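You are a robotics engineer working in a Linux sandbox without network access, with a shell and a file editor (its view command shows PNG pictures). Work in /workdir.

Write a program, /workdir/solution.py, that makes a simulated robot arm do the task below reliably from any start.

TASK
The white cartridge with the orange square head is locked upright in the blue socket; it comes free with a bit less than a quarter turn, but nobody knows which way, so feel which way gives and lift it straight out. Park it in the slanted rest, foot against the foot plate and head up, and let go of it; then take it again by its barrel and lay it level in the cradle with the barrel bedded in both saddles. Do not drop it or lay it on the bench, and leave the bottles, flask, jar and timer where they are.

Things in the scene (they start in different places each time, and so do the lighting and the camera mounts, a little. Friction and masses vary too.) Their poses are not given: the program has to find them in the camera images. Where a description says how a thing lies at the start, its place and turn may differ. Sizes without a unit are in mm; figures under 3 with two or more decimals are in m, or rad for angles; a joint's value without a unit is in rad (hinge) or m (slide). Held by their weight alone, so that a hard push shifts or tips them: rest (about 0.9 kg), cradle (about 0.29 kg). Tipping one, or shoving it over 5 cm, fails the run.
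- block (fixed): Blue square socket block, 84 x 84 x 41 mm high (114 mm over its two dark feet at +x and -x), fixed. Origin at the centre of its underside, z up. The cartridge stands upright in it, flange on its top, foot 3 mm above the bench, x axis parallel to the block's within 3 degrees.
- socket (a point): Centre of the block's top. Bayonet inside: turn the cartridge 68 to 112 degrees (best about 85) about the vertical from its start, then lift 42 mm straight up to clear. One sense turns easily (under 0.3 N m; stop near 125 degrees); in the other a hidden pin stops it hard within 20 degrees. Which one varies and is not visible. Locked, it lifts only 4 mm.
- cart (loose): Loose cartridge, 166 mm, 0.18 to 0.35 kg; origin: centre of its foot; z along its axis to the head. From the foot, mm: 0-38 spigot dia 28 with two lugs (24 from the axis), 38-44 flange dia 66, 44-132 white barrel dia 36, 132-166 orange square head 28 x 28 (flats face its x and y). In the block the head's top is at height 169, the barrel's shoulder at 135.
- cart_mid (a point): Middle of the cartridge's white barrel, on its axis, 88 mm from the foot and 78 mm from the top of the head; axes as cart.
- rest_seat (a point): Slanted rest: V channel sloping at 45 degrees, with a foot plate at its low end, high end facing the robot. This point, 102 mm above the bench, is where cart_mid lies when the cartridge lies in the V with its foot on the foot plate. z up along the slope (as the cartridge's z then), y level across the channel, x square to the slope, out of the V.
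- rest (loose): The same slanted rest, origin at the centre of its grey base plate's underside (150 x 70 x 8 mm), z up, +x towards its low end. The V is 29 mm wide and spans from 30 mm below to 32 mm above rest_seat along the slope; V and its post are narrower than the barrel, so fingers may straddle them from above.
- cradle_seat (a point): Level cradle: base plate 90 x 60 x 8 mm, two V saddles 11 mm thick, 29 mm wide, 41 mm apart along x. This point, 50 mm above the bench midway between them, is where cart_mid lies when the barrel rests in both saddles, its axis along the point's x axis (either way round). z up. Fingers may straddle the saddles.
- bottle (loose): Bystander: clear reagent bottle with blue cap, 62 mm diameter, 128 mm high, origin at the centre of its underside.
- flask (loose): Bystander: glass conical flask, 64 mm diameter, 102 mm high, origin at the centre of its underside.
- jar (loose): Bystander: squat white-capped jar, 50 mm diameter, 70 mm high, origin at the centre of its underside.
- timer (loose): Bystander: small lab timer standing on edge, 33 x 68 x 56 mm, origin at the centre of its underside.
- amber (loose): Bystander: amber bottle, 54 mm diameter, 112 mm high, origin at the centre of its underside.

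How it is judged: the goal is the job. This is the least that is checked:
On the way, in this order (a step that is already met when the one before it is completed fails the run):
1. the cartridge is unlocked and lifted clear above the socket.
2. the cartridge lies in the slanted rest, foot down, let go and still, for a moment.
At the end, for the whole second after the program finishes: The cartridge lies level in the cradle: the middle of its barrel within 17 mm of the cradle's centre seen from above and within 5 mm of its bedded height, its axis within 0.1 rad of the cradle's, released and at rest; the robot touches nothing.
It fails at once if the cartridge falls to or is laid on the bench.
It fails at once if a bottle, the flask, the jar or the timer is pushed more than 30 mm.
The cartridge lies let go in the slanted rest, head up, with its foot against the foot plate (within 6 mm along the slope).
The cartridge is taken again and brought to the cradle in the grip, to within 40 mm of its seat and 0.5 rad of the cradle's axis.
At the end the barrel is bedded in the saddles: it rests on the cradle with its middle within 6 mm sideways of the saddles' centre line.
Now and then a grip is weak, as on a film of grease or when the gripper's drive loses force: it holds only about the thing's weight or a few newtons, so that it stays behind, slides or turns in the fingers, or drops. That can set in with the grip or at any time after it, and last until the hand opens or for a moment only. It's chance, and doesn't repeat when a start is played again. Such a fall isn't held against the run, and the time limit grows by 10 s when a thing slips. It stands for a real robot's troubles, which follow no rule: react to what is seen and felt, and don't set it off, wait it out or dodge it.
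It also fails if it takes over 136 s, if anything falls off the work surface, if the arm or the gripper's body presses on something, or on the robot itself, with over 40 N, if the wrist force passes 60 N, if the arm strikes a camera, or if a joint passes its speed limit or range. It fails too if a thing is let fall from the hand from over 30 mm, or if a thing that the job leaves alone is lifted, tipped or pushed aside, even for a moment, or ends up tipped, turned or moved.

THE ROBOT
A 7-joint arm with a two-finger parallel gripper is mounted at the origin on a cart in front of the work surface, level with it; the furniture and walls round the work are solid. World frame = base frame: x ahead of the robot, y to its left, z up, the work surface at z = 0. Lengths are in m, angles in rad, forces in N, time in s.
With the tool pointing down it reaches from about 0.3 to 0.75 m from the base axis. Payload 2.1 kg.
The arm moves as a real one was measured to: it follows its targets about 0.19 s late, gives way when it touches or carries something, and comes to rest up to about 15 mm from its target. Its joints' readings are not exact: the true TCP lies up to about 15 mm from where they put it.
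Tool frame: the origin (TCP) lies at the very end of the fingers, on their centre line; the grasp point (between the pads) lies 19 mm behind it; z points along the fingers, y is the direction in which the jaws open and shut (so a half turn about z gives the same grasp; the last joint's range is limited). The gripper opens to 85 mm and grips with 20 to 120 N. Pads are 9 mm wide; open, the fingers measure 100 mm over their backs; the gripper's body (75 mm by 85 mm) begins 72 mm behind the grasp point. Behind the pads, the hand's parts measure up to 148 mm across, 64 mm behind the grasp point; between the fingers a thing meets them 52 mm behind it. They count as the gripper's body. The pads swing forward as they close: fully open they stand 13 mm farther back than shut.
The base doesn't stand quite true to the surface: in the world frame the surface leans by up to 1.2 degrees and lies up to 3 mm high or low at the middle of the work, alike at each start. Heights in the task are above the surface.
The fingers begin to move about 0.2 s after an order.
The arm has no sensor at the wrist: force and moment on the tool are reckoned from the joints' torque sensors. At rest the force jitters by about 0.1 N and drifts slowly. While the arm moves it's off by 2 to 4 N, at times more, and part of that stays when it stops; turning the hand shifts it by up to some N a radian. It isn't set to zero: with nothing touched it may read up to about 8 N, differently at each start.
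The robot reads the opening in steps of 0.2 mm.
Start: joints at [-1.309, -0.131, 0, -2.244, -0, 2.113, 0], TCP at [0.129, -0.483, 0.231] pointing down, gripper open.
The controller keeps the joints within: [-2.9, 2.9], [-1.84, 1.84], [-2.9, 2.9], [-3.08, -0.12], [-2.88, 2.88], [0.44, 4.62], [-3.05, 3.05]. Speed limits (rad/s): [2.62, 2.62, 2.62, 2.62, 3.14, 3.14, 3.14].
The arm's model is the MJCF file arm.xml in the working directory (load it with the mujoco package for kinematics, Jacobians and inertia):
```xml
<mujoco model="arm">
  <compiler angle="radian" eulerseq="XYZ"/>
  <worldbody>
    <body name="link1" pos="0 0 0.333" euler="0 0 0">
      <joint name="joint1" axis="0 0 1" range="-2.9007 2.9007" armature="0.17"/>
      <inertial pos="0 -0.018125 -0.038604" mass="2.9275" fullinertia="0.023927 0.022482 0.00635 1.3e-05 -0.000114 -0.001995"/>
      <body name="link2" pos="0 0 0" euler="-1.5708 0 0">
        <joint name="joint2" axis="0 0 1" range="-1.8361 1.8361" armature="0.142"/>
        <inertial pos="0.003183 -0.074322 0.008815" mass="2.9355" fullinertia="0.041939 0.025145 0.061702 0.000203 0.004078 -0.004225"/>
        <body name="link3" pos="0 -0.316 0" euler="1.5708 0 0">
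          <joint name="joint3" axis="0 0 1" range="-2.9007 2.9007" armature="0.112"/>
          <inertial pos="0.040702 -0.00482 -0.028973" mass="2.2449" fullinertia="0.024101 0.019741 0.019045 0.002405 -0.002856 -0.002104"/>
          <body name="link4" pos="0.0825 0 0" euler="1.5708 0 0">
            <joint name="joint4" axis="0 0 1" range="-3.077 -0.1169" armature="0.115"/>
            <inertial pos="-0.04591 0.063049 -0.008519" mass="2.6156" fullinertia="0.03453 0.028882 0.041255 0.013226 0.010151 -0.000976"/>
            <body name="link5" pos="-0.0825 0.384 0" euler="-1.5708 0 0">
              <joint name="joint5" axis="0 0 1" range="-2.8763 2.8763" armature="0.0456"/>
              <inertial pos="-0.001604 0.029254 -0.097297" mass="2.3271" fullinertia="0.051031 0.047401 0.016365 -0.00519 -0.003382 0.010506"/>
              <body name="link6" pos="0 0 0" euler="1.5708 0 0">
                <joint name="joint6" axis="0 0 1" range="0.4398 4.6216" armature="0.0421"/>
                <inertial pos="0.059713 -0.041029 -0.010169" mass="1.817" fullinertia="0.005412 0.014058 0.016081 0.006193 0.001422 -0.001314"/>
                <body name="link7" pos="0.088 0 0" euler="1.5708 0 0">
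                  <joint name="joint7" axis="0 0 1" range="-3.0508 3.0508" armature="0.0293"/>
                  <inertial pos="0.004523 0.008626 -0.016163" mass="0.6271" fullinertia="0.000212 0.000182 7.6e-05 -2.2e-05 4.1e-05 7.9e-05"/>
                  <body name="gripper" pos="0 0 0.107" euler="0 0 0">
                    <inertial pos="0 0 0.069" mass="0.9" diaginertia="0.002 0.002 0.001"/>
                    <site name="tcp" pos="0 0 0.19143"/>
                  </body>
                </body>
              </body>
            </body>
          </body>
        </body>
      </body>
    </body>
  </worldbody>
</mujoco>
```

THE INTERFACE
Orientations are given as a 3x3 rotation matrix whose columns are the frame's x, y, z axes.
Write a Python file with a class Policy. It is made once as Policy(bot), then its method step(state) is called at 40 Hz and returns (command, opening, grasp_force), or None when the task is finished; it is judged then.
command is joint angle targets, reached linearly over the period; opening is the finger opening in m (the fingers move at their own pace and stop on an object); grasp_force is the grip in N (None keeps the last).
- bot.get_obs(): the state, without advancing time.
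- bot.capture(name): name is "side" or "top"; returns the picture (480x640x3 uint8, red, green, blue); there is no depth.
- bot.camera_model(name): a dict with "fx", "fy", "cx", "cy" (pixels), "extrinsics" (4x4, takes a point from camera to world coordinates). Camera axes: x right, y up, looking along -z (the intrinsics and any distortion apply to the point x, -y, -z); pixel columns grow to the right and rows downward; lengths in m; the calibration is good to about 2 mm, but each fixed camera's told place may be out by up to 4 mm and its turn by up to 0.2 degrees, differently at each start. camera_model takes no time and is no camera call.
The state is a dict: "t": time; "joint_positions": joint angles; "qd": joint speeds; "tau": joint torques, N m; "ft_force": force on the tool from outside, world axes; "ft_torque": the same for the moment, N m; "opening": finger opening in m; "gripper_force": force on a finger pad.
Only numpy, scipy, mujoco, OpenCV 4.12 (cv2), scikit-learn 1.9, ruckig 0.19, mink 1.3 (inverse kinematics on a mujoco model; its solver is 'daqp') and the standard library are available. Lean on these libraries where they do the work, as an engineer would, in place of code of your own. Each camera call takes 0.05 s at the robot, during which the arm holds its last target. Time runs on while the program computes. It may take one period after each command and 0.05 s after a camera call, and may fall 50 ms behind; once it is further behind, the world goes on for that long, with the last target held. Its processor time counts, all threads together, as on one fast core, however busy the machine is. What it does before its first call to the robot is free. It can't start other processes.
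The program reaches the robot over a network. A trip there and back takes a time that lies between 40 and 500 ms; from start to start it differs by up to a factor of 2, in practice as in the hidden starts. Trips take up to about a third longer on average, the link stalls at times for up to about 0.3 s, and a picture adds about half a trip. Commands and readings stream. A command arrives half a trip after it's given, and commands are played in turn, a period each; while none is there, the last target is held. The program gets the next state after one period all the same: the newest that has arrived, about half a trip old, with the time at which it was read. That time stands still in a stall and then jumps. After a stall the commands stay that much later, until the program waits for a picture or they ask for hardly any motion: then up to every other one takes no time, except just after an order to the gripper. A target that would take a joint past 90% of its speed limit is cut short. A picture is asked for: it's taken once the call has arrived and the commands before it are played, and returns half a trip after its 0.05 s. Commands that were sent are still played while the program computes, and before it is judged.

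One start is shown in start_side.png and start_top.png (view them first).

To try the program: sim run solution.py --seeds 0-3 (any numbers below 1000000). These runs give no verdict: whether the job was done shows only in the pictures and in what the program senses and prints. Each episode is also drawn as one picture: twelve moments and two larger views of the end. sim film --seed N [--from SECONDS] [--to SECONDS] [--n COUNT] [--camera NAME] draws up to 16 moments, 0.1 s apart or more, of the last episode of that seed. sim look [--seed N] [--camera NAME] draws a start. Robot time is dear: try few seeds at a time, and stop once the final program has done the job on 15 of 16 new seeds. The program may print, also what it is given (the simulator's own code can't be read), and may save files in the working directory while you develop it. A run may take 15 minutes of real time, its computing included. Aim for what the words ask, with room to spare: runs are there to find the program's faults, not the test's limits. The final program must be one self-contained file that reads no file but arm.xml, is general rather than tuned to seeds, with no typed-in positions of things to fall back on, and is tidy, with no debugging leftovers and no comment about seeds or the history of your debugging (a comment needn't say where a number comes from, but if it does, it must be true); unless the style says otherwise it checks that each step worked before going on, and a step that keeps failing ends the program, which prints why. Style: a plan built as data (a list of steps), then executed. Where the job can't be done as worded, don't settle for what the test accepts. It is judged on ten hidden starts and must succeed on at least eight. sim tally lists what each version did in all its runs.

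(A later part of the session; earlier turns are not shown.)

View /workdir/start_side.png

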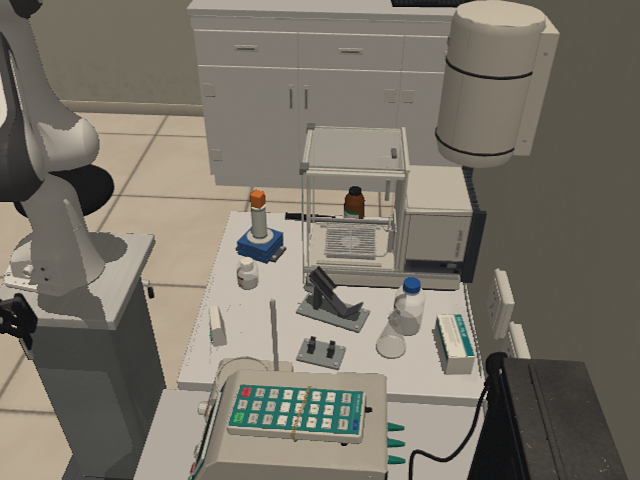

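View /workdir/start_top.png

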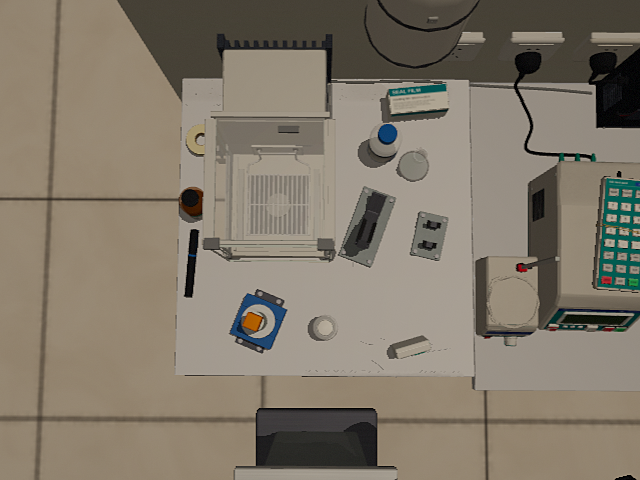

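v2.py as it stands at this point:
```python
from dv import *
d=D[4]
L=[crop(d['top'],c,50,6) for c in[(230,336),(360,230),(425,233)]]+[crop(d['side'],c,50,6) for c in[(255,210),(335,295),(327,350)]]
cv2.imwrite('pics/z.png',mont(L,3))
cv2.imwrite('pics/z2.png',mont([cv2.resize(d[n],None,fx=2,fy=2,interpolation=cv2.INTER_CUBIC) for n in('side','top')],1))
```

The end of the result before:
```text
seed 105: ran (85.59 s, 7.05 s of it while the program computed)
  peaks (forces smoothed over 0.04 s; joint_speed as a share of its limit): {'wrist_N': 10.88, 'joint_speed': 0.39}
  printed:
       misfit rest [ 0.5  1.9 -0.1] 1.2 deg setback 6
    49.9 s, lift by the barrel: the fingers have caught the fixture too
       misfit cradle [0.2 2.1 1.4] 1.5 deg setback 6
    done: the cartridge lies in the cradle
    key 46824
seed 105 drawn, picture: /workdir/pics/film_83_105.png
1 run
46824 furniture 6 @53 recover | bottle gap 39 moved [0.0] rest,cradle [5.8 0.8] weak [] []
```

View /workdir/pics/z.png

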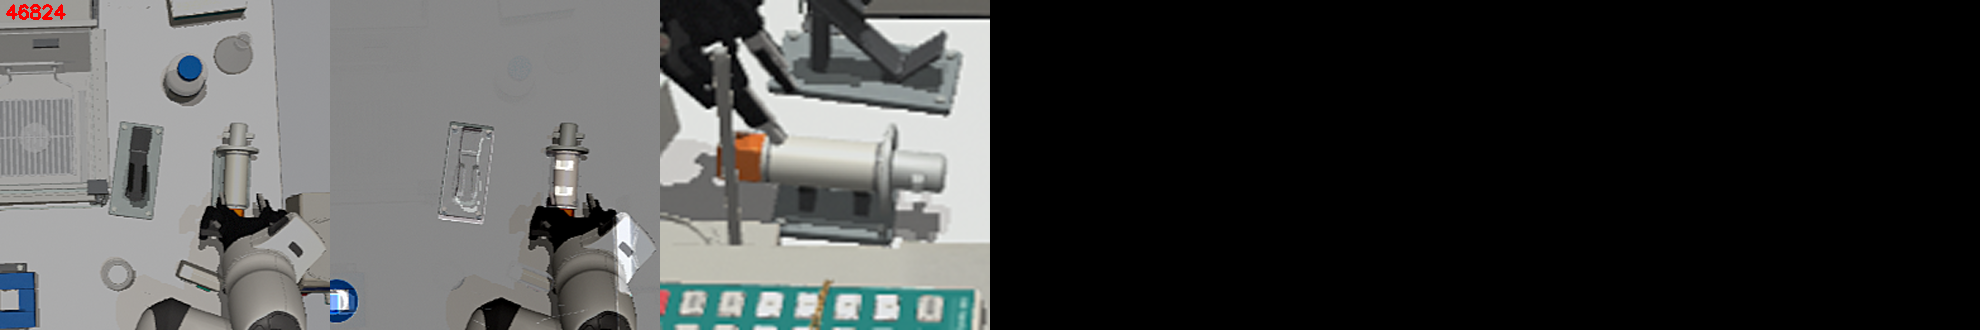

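```bash
cd /workdir; export OMP_NUM_THREADS=1; cat > ends.py <<'E'
import cv2,re,sys,numpy as np
rows=[]
for s,f in re.findall(r'seed (\d+) drawn, picture: (\S+)',open('o').read()):
    m=cv2.imread(f);R=lambda x:cv2.resize(x,(int(x.shape[1]*360/x.shape[0]),360),interpolation=cv2.INTER_CUBIC)
    th=lambda i:m[i//4*225+60:i//4*225+180,i%4*300+85:i%4*300+235]
    r=np.hstack([R(th(0)),R(th(6)),R(m[795:1035,770:1070]),R(m[730:1040,160:520])]);cv2.putText(r,s,(5,22),0,.8,(0,0,255),2);rows.append(r)
cv2.imwrite('pics/z.png',np.vstack(rows))
E
md5sum solution.py; sim run solution.py --seeds 300-303 | tee o; python ends.py
```

View /workdir/pics/z.png

```text
3dbc84040cec71803bb787e29cb2c339  solution.py
seed 300: ran (69.0 s, 4.01 s of it while the program computed)
  peaks (forces smoothed over 0.04 s; joint_speed as a share of its limit): {'wrist_N': 6.24, 'joint_speed': 0.35}
  printed:
    done: the cartridge lies in the cradle
seed 301: ran (80.22 s, 4.11 s of it while the program computed)
  peaks (forces smoothed over 0.04 s; joint_speed as a share of its limit): {'wrist_N': 8.89, 'joint_speed': 0.49}
  printed:
    61.7 s: the grip is weak, gripping again
    done: the cartridge lies in the cradle
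seed 302: ran (66.92 s, 4.0 s of it while the program computed)
  peaks (forces smoothed over 0.04 s; joint_speed as a share of its limit): {'wrist_N': 3.96, 'joint_speed': 0.32}
  printed:
    done: the cartridge lies in the cradle
seed 303: ran (63.38 s, 4.73 s of it while the program computed)
  peaks (forces smoothed over 0.04 s; joint_speed as a share of its limit): {'wrist_N': 4.09, 'joint_speed': 0.33}
  printed:
    done: the cartridge lies in the cradle
seed 300 drawn, picture: /workdir/pics/film_87_300.png
seed 301 drawn, picture: /workdir/pics/film_87_301.png
seed 302 drawn, picture: /workdir/pics/film_87_302.png
seed 303 drawn, picture: /workdir/pics/film_87_303.png
4 run
```

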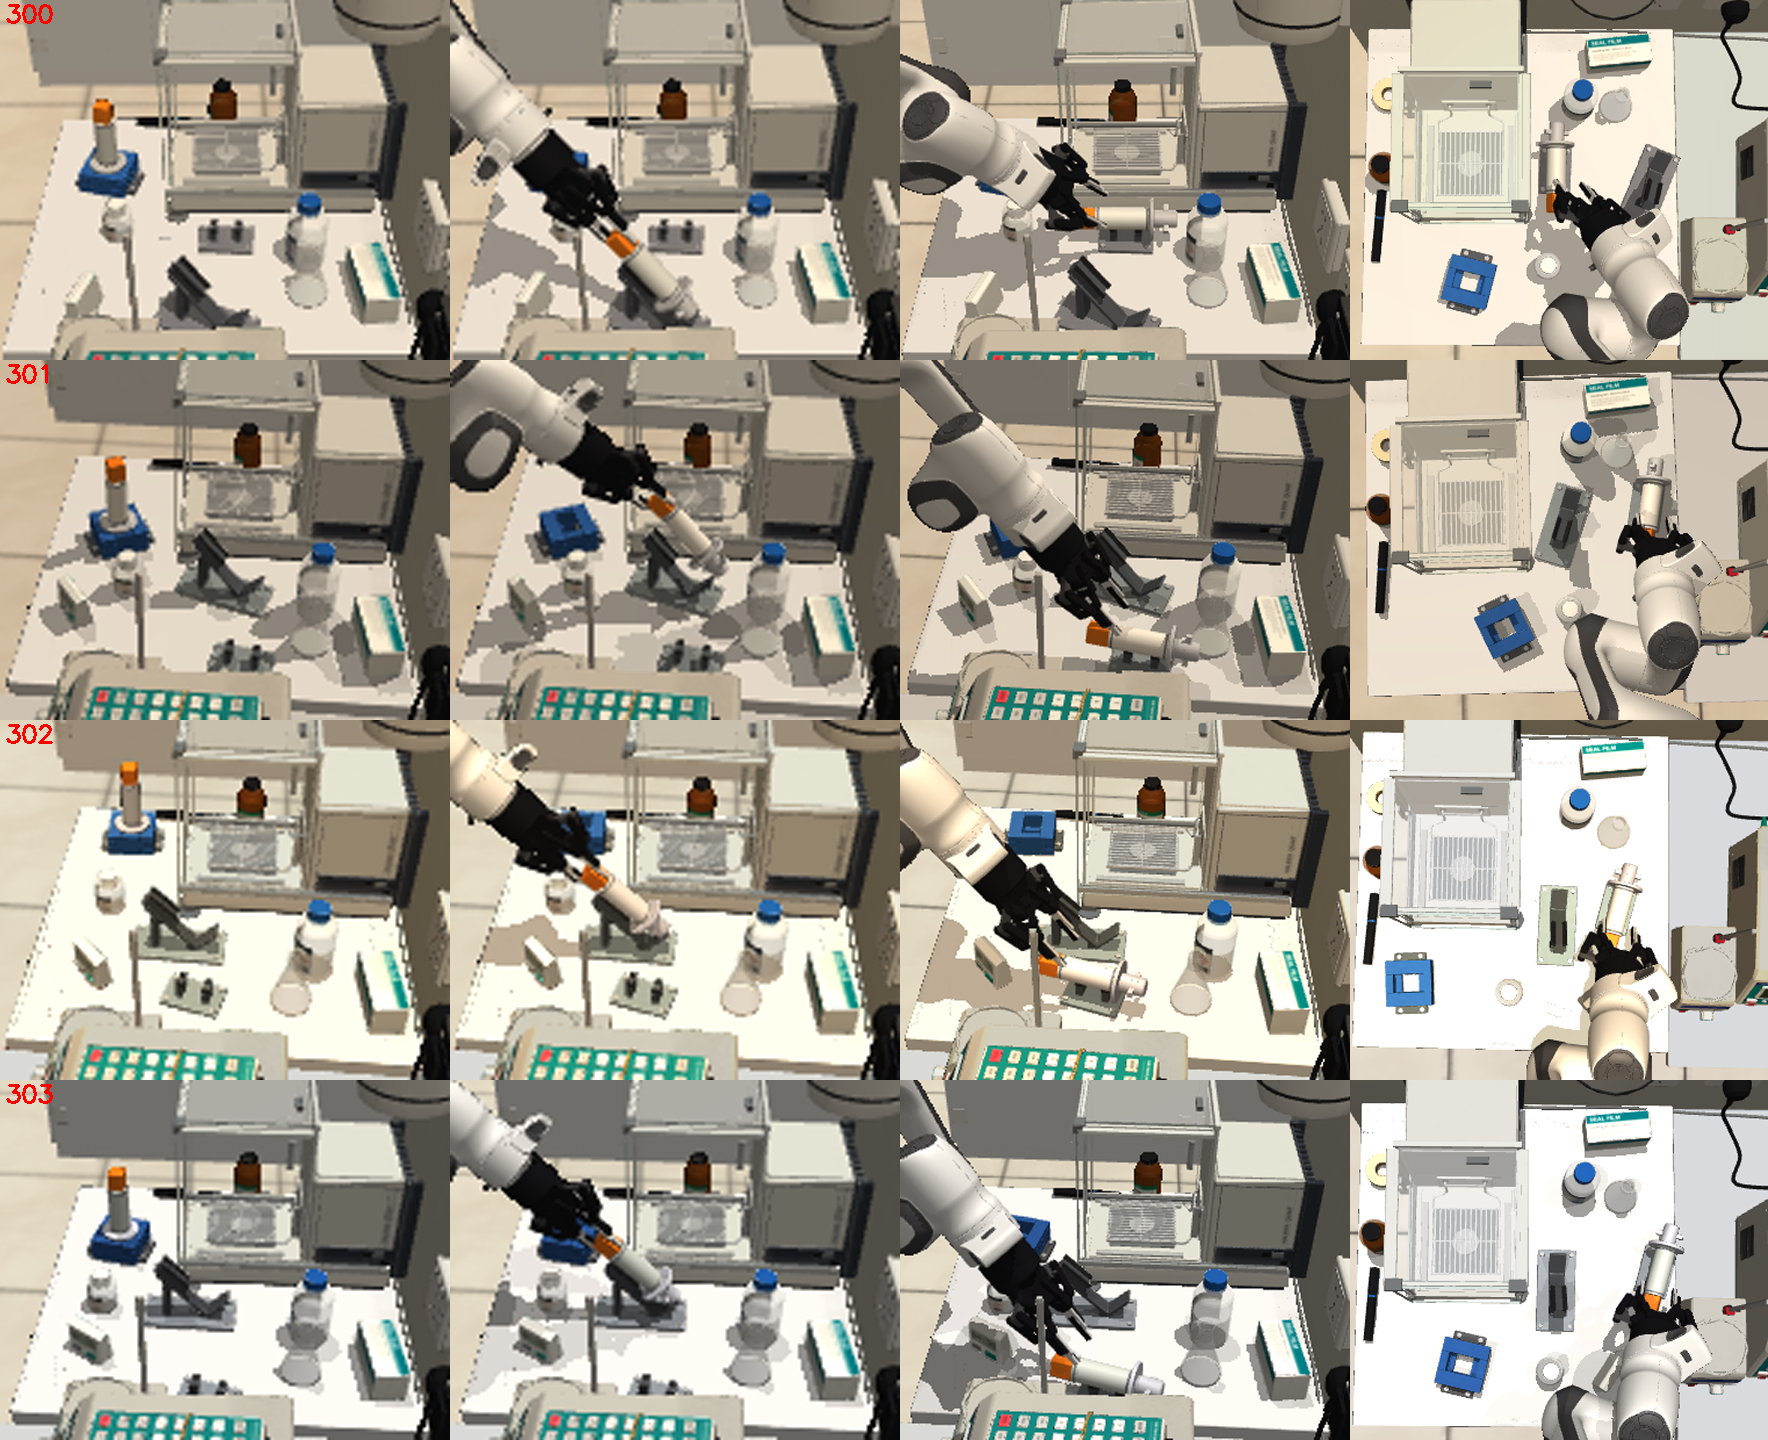

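```bash
cd /workdir; export OMP_NUM_THREADS=1; sim run solution.py --seeds 304-307 | tee o; python ends.py
```

View /workdir/pics/z.png

```text
seed 304: ran (65.47 s, 3.96 s of it while the program computed)
  peaks (forces smoothed over 0.04 s; joint_speed as a share of its limit): {'wrist_N': 4.23, 'joint_speed': 0.33}
  printed:
    done: the cartridge lies in the cradle
seed 305: ran (65.97 s, 5.17 s of it while the program computed)
  peaks (forces smoothed over 0.04 s; joint_speed as a share of its limit): {'wrist_N': 5.32, 'joint_speed': 0.35}
  printed:
    done: the cartridge lies in the cradle
seed 306: ran (71.93 s, 4.26 s of it while the program computed)
  peaks (forces smoothed over 0.04 s; joint_speed as a share of its limit): {'wrist_N': 5.93, 'joint_speed': 0.41}
  printed:
    49.8 s: the grip is weak, gripping again
    done: the cartridge lies in the cradle
seed 307: ran (68.54 s, 4.45 s of it while the program computed)
  peaks (forces smoothed over 0.04 s; joint_speed as a share of its limit): {'wrist_N': 5.03, 'joint_speed': 0.33}
  printed:
    done: the cartridge lies in the cradle
seed 304 drawn, picture: /workdir/pics/film_91_304.png
seed 305 drawn, picture: /workdir/pics/film_91_305.png
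seed 306 drawn, picture: /workdir/pics/film_91_306.png
seed 307 drawn, picture: /workdir/pics/film_91_307.png
4 run
```

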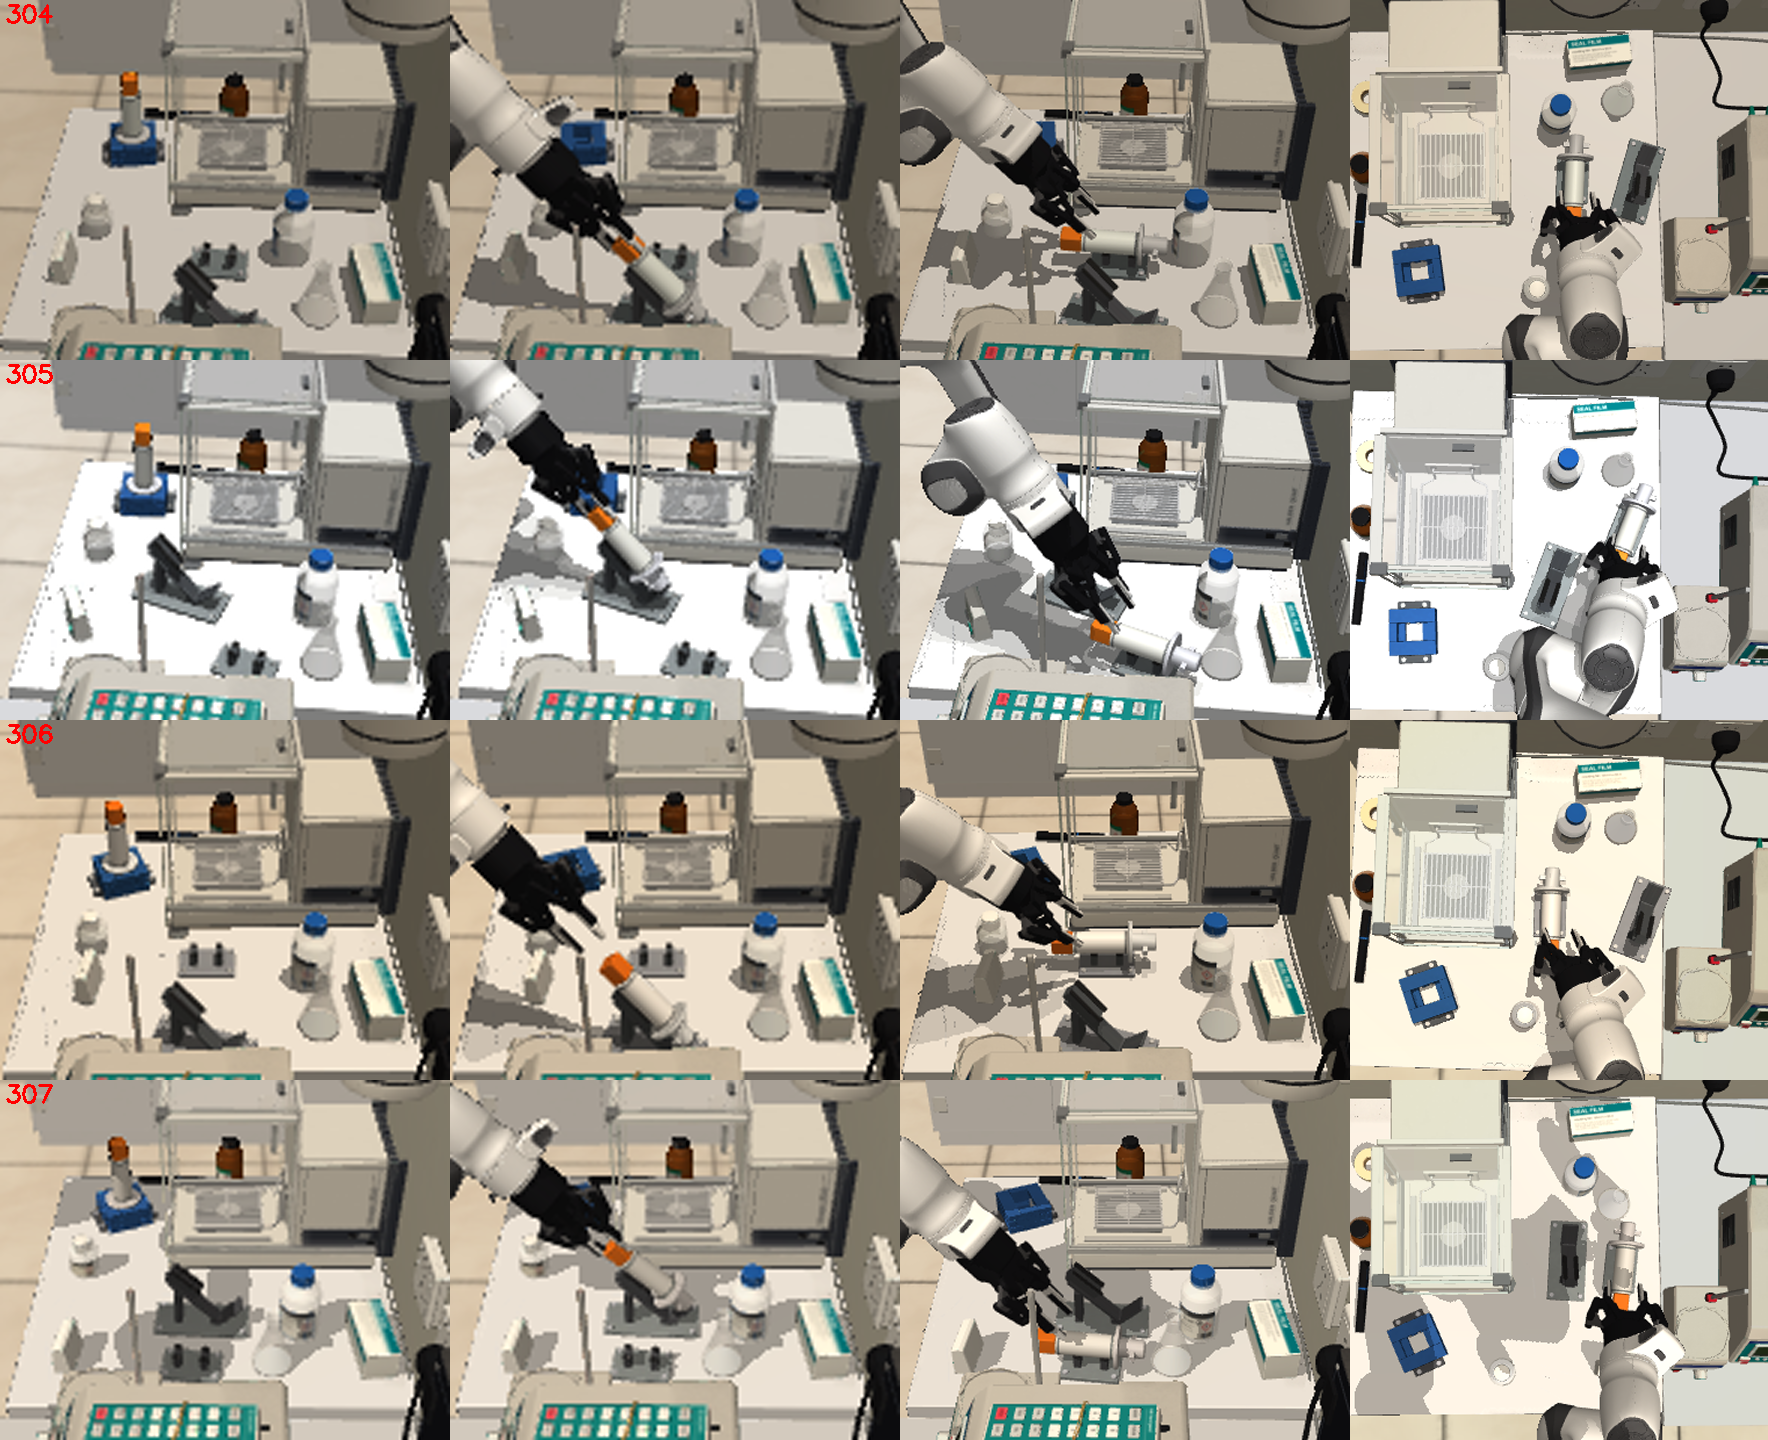

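```bash
cd /workdir; export OMP_NUM_THREADS=1; sim run solution.py --seeds 308-311 | tee o; python ends.py
```

View /workdir/pics/z.png

```text
seed 308: ran (69.81 s, 3.07 s of it while the program computed)
  peaks (forces smoothed over 0.04 s; joint_speed as a share of its limit): {'wrist_N': 5.07, 'joint_speed': 0.31}
  printed:
    done: the cartridge lies in the cradle
seed 309: ran (63.82 s, 2.92 s of it while the program computed)
  peaks (forces smoothed over 0.04 s; joint_speed as a share of its limit): {'wrist_N': 5.54, 'joint_speed': 0.34}
  printed:
    done: the cartridge lies in the cradle
seed 310: ran (70.2 s, 2.96 s of it while the program computed)
  peaks (forces smoothed over 0.04 s; joint_speed as a share of its limit): {'wrist_N': 5.94, 'joint_speed': 0.35}
  printed:
    20.8 s: the grip is weak, gripping again
    50.0 s: the grip is weak, gripping again
    done: the cartridge lies in the cradle
seed 311: ran (70.67 s, 3.2 s of it while the program computed)
  peaks (forces smoothed over 0.04 s; joint_speed as a share of its limit): {'wrist_N': 7.11, 'joint_speed': 0.37}
  printed:
    done: the cartridge lies in the cradle
seed 308 drawn, picture: /workdir/pics/film_95_308.png
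seed 309 drawn, picture: /workdir/pics/film_95_309.png
seed 310 drawn, picture: /workdir/pics/film_95_310.png
seed 311 drawn, picture: /workdir/pics/film_95_311.png
4 run
```

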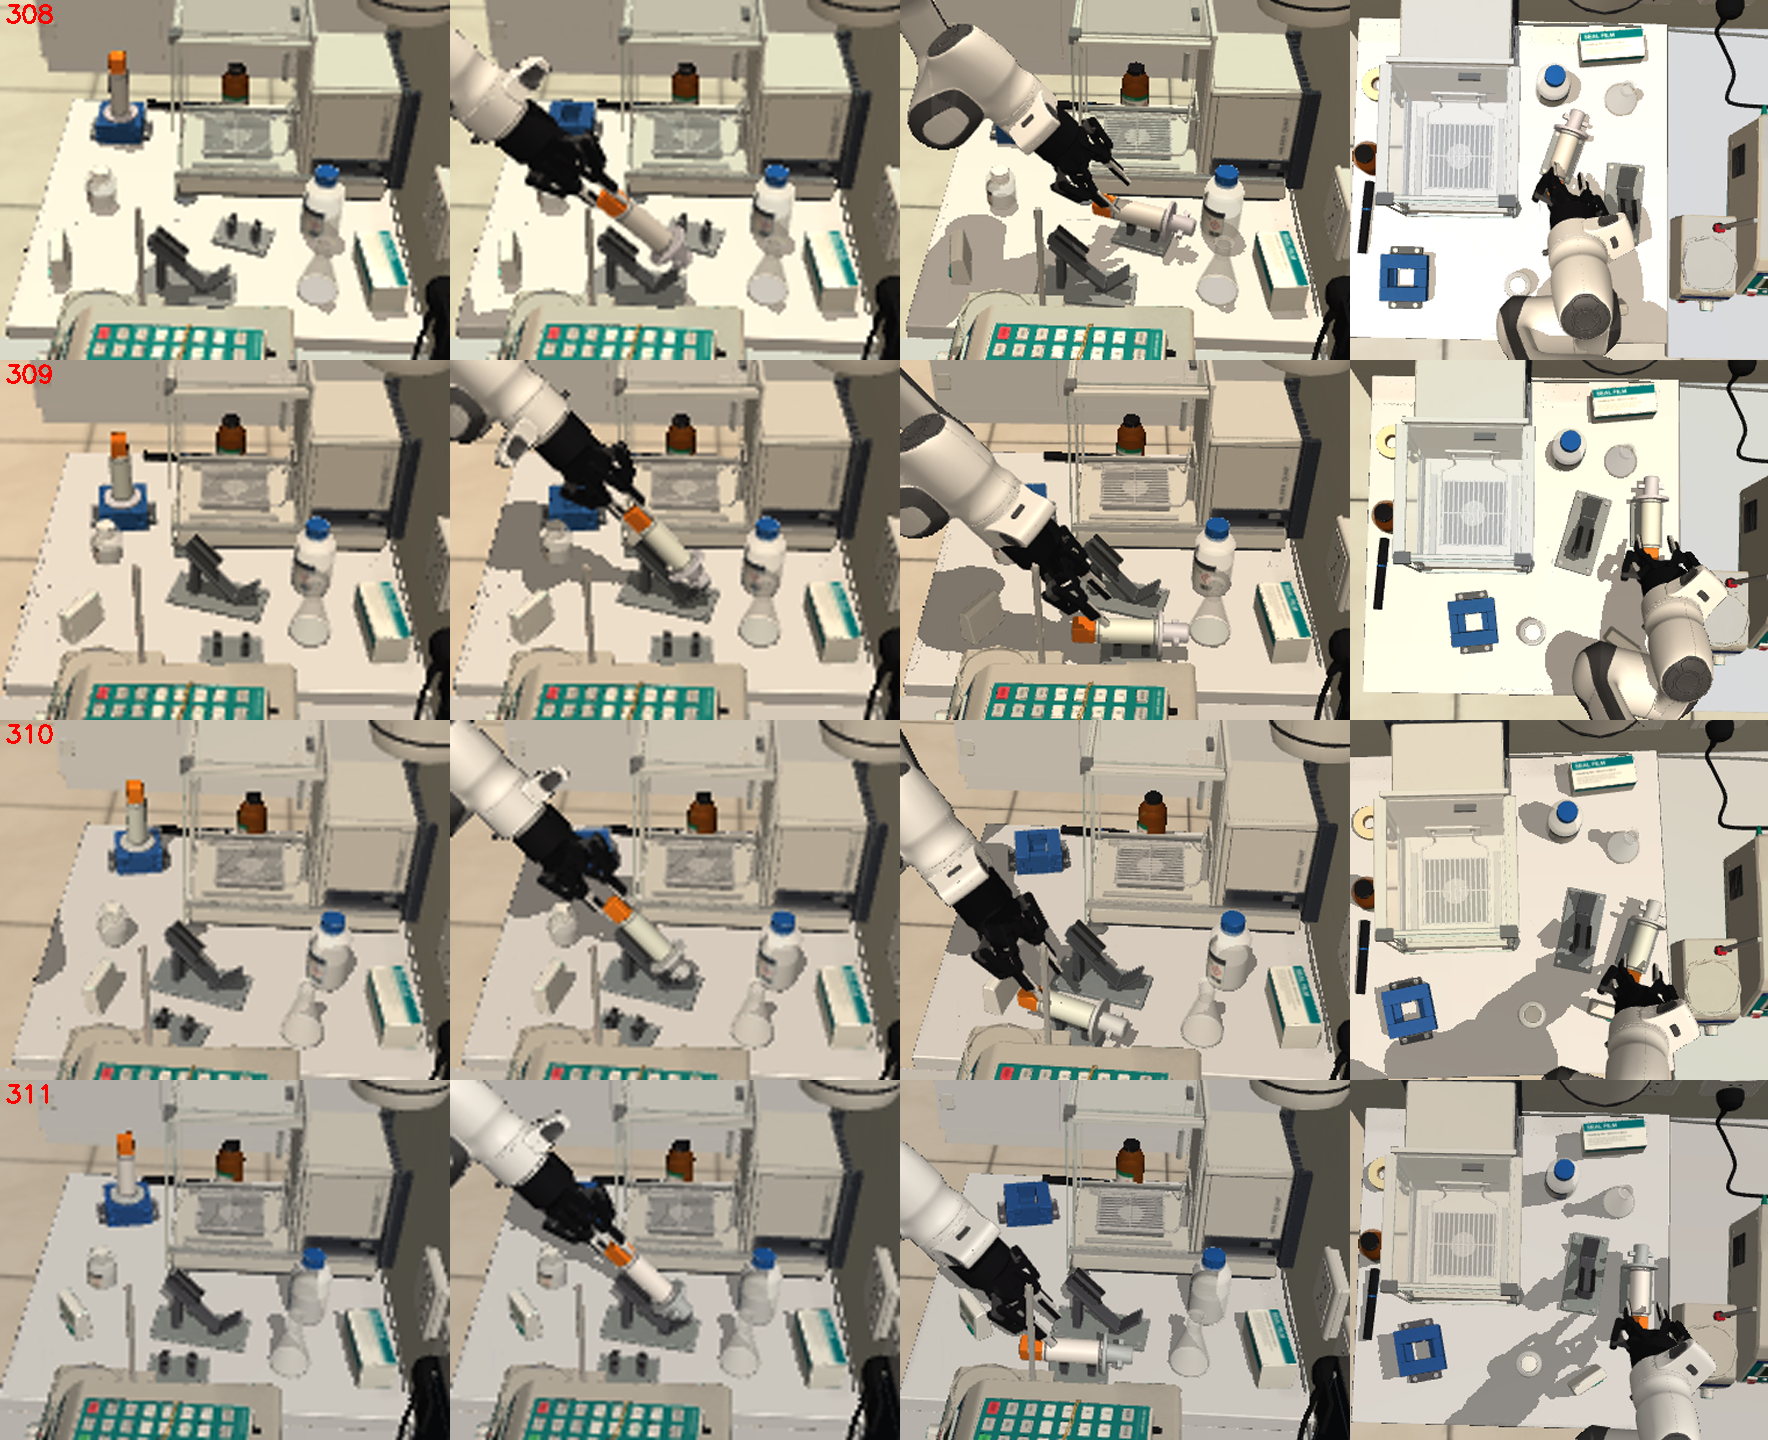

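```bash
cd /workdir; export OMP_NUM_THREADS=1; sim run solution.py --seeds 312-315 | tee o; python ends.py; md5sum solution.py; sim tally | tail -40; awk 'length>120' solution.py; grep -ciE "seed|debug|pickle" solution.py; wc -l solution.py
```

View /workdir/pics/z.png

```text
seed 312: ran (66.25 s, 3.36 s of it while the program computed)
  peaks (forces smoothed over 0.04 s; joint_speed as a share of its limit): {'wrist_N': 6.7, 'joint_speed': 0.35}
  printed:
    done: the cartridge lies in the cradle
seed 313: ran (68.39 s, 3.67 s of it while the program computed)
  peaks (forces smoothed over 0.04 s; joint_speed as a share of its limit): {'wrist_N': 6.62, 'joint_speed': 0.33}
  printed:
    done: the cartridge lies in the cradle
seed 314: ran (86.42 s, 4.62 s of it while the program computed)
  peaks (forces smoothed over 0.04 s; joint_speed as a share of its limit): {'wrist_N': 6.41, 'joint_speed': 0.32}
  printed:
    75.4 s, check the cradle: the cartridge lies badly in the cradle, off by [0. 0. 7.] mm
    done: the cartridge lies in the cradle
seed 315: ran (69.17 s, 3.38 s of it while the program computed)
  peaks (forces smoothed over 0.04 s; joint_speed as a share of its limit): {'wrist_N': 5.9, 'joint_speed': 0.35}
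  printed:
    done: the cartridge lies in the cradle
seed 312 drawn, picture: /workdir/pics/film_99_312.png
seed 313 drawn, picture: /workdir/pics/film_99_313.png
seed 314 drawn, picture: /workdir/pics/film_99_314.png
seed 315 drawn, picture: /workdir/pics/film_99_315.png
4 run
3dbc84040cec71803bb787e29cb2c339  solution.py
versions 1-6: 21 runs
version 7, dev.py: 4 runs, on seeds 0-3; peak wrist force 10 N, highest fall 18 mm, largest shift of a thing to be left alone 35 mm
version 8, dev.py: 4 runs, on seeds 0,2,4,7; peak wrist force 9 N, highest fall 0 mm, largest shift of a thing to be left alone 0 mm
version 9, drop.py: 2 runs, on seeds 6,8; peak wrist force 1 N, highest fall 0 mm, largest shift of a thing to be left alone 0 mm
version 10, drop.py: 2 runs, on seeds 6,8; peak wrist force 5 N, highest fall 678 mm, largest shift of a thing to be left alone 33 mm
version 11, drop.py: 2 runs, on seeds 5-6; peak wrist force 13 N, highest fall 130 mm, largest shift of a thing to be left alone 28 mm
version 12, dev.py: 8 runs, on seeds 100-107; peak wrist force 7 N, highest fall 0 mm, largest shift of a thing to be left alone 0 mm
version 13, probe.py: 30 runs, on seeds 200-229; peak wrist force 0 N, highest fall 0 mm, largest shift of a thing to be left alone 0 mm
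version 14, dev.py: 4 runs, on seeds 105,203,211,216; peak wrist force 15 N, highest fall 27 mm, largest shift of a thing to be left alone 0 mm
version 15, dev.py: 4 runs, on seeds 105,202,216,227; peak wrist force 7 N, highest fall 0 mm, largest shift of a thing to be left alone 0 mm
version 16, deep.py: 1 runs, on seeds 105; peak wrist force 11 N, highest fall 1 mm, largest shift of a thing to be left alone 0 mm
version 17, deep.py: 1 runs, on seeds 105; peak wrist force 11 N, highest fall 0 mm, largest shift of a thing to be left alone 0 mm
version 18, solution.py as it stands: 16 runs, on seeds 300-315; peak wrist force 9 N, highest fall 1 mm, largest shift of a thing to be left alone 0 mm
0
1357 solution.py
```

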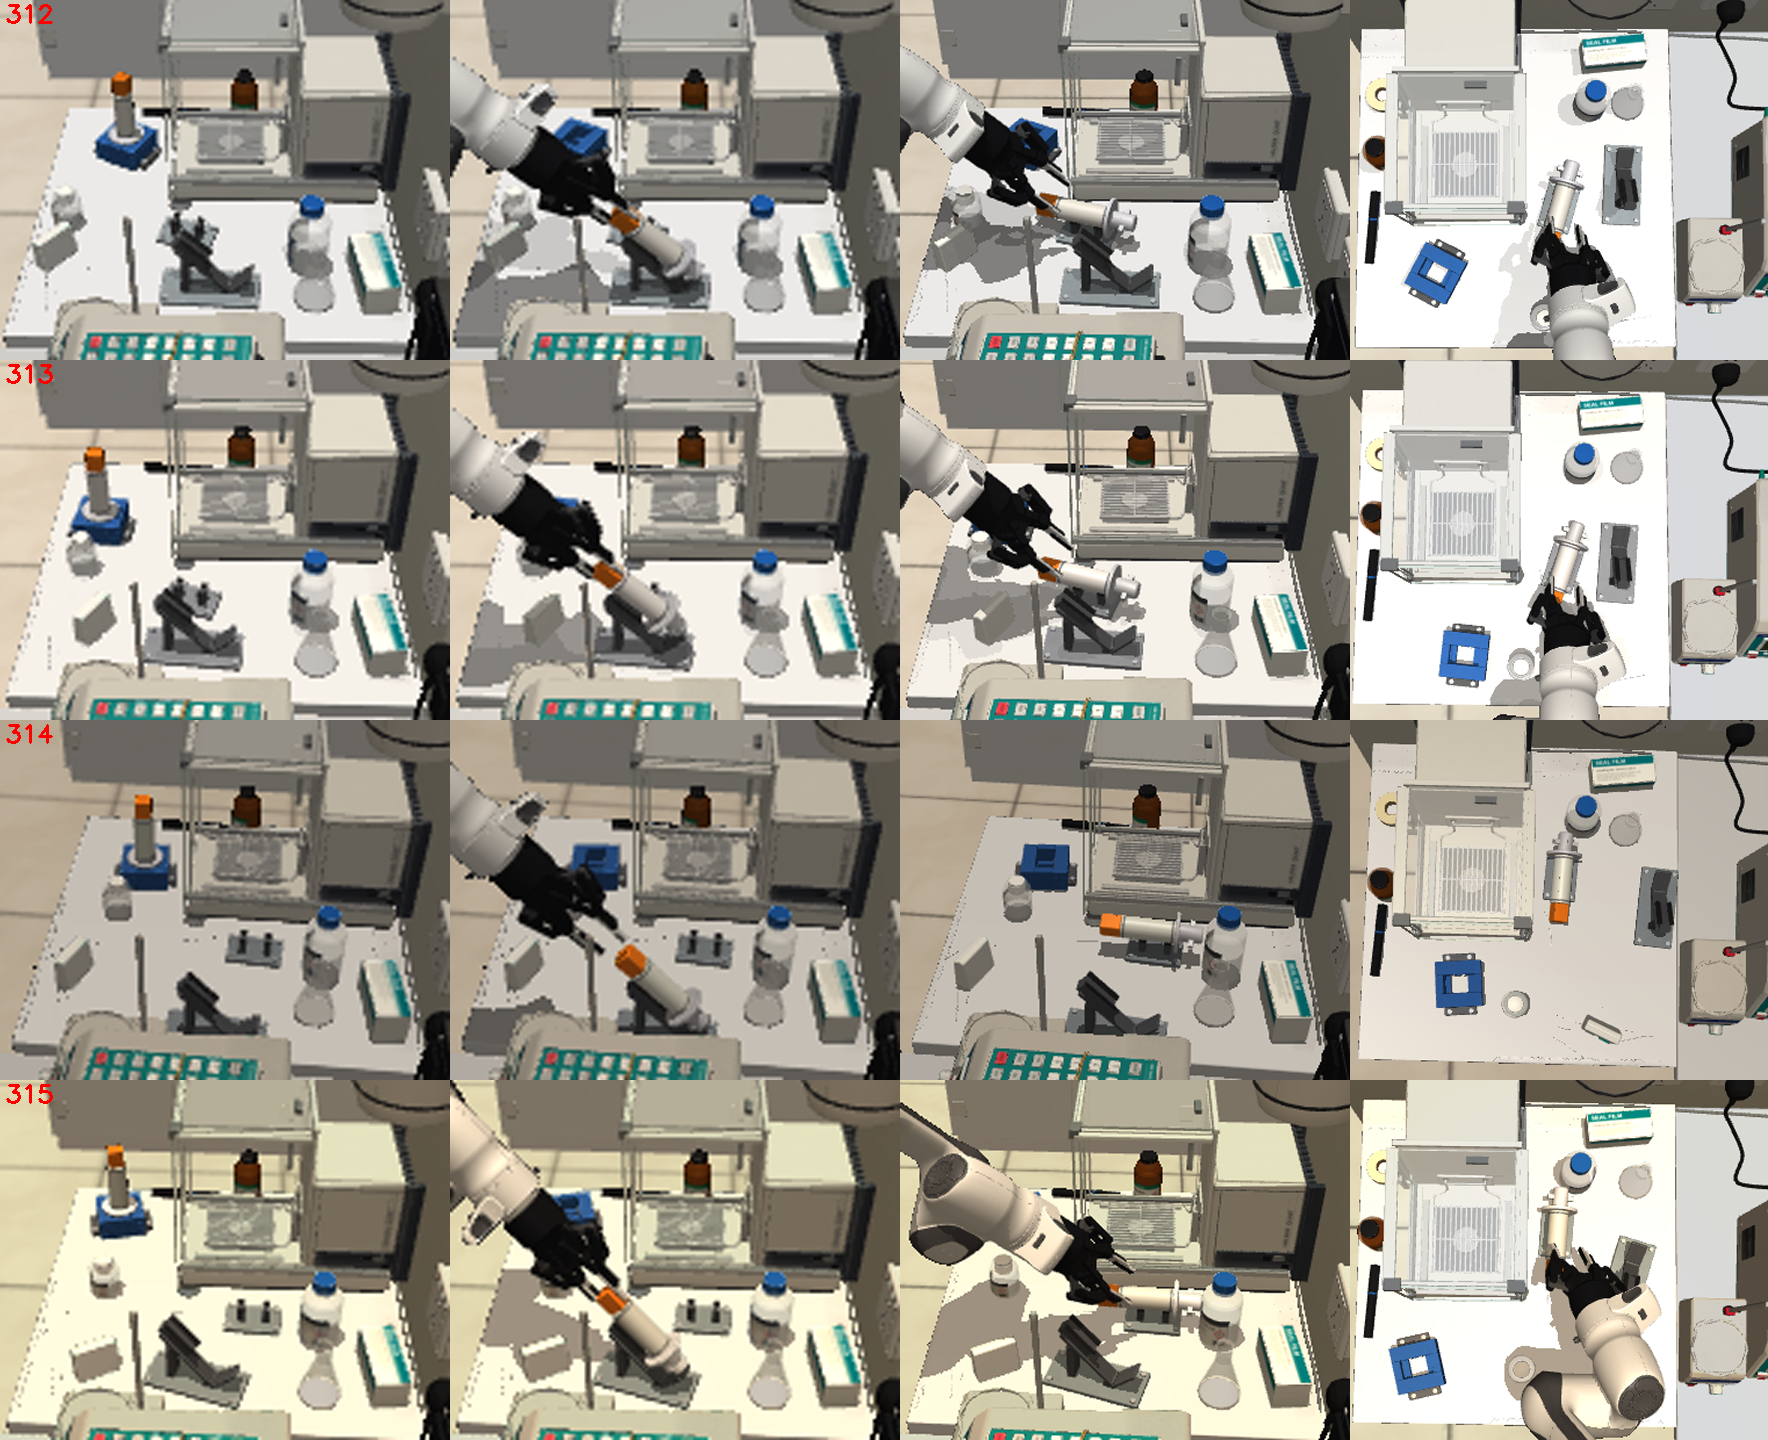

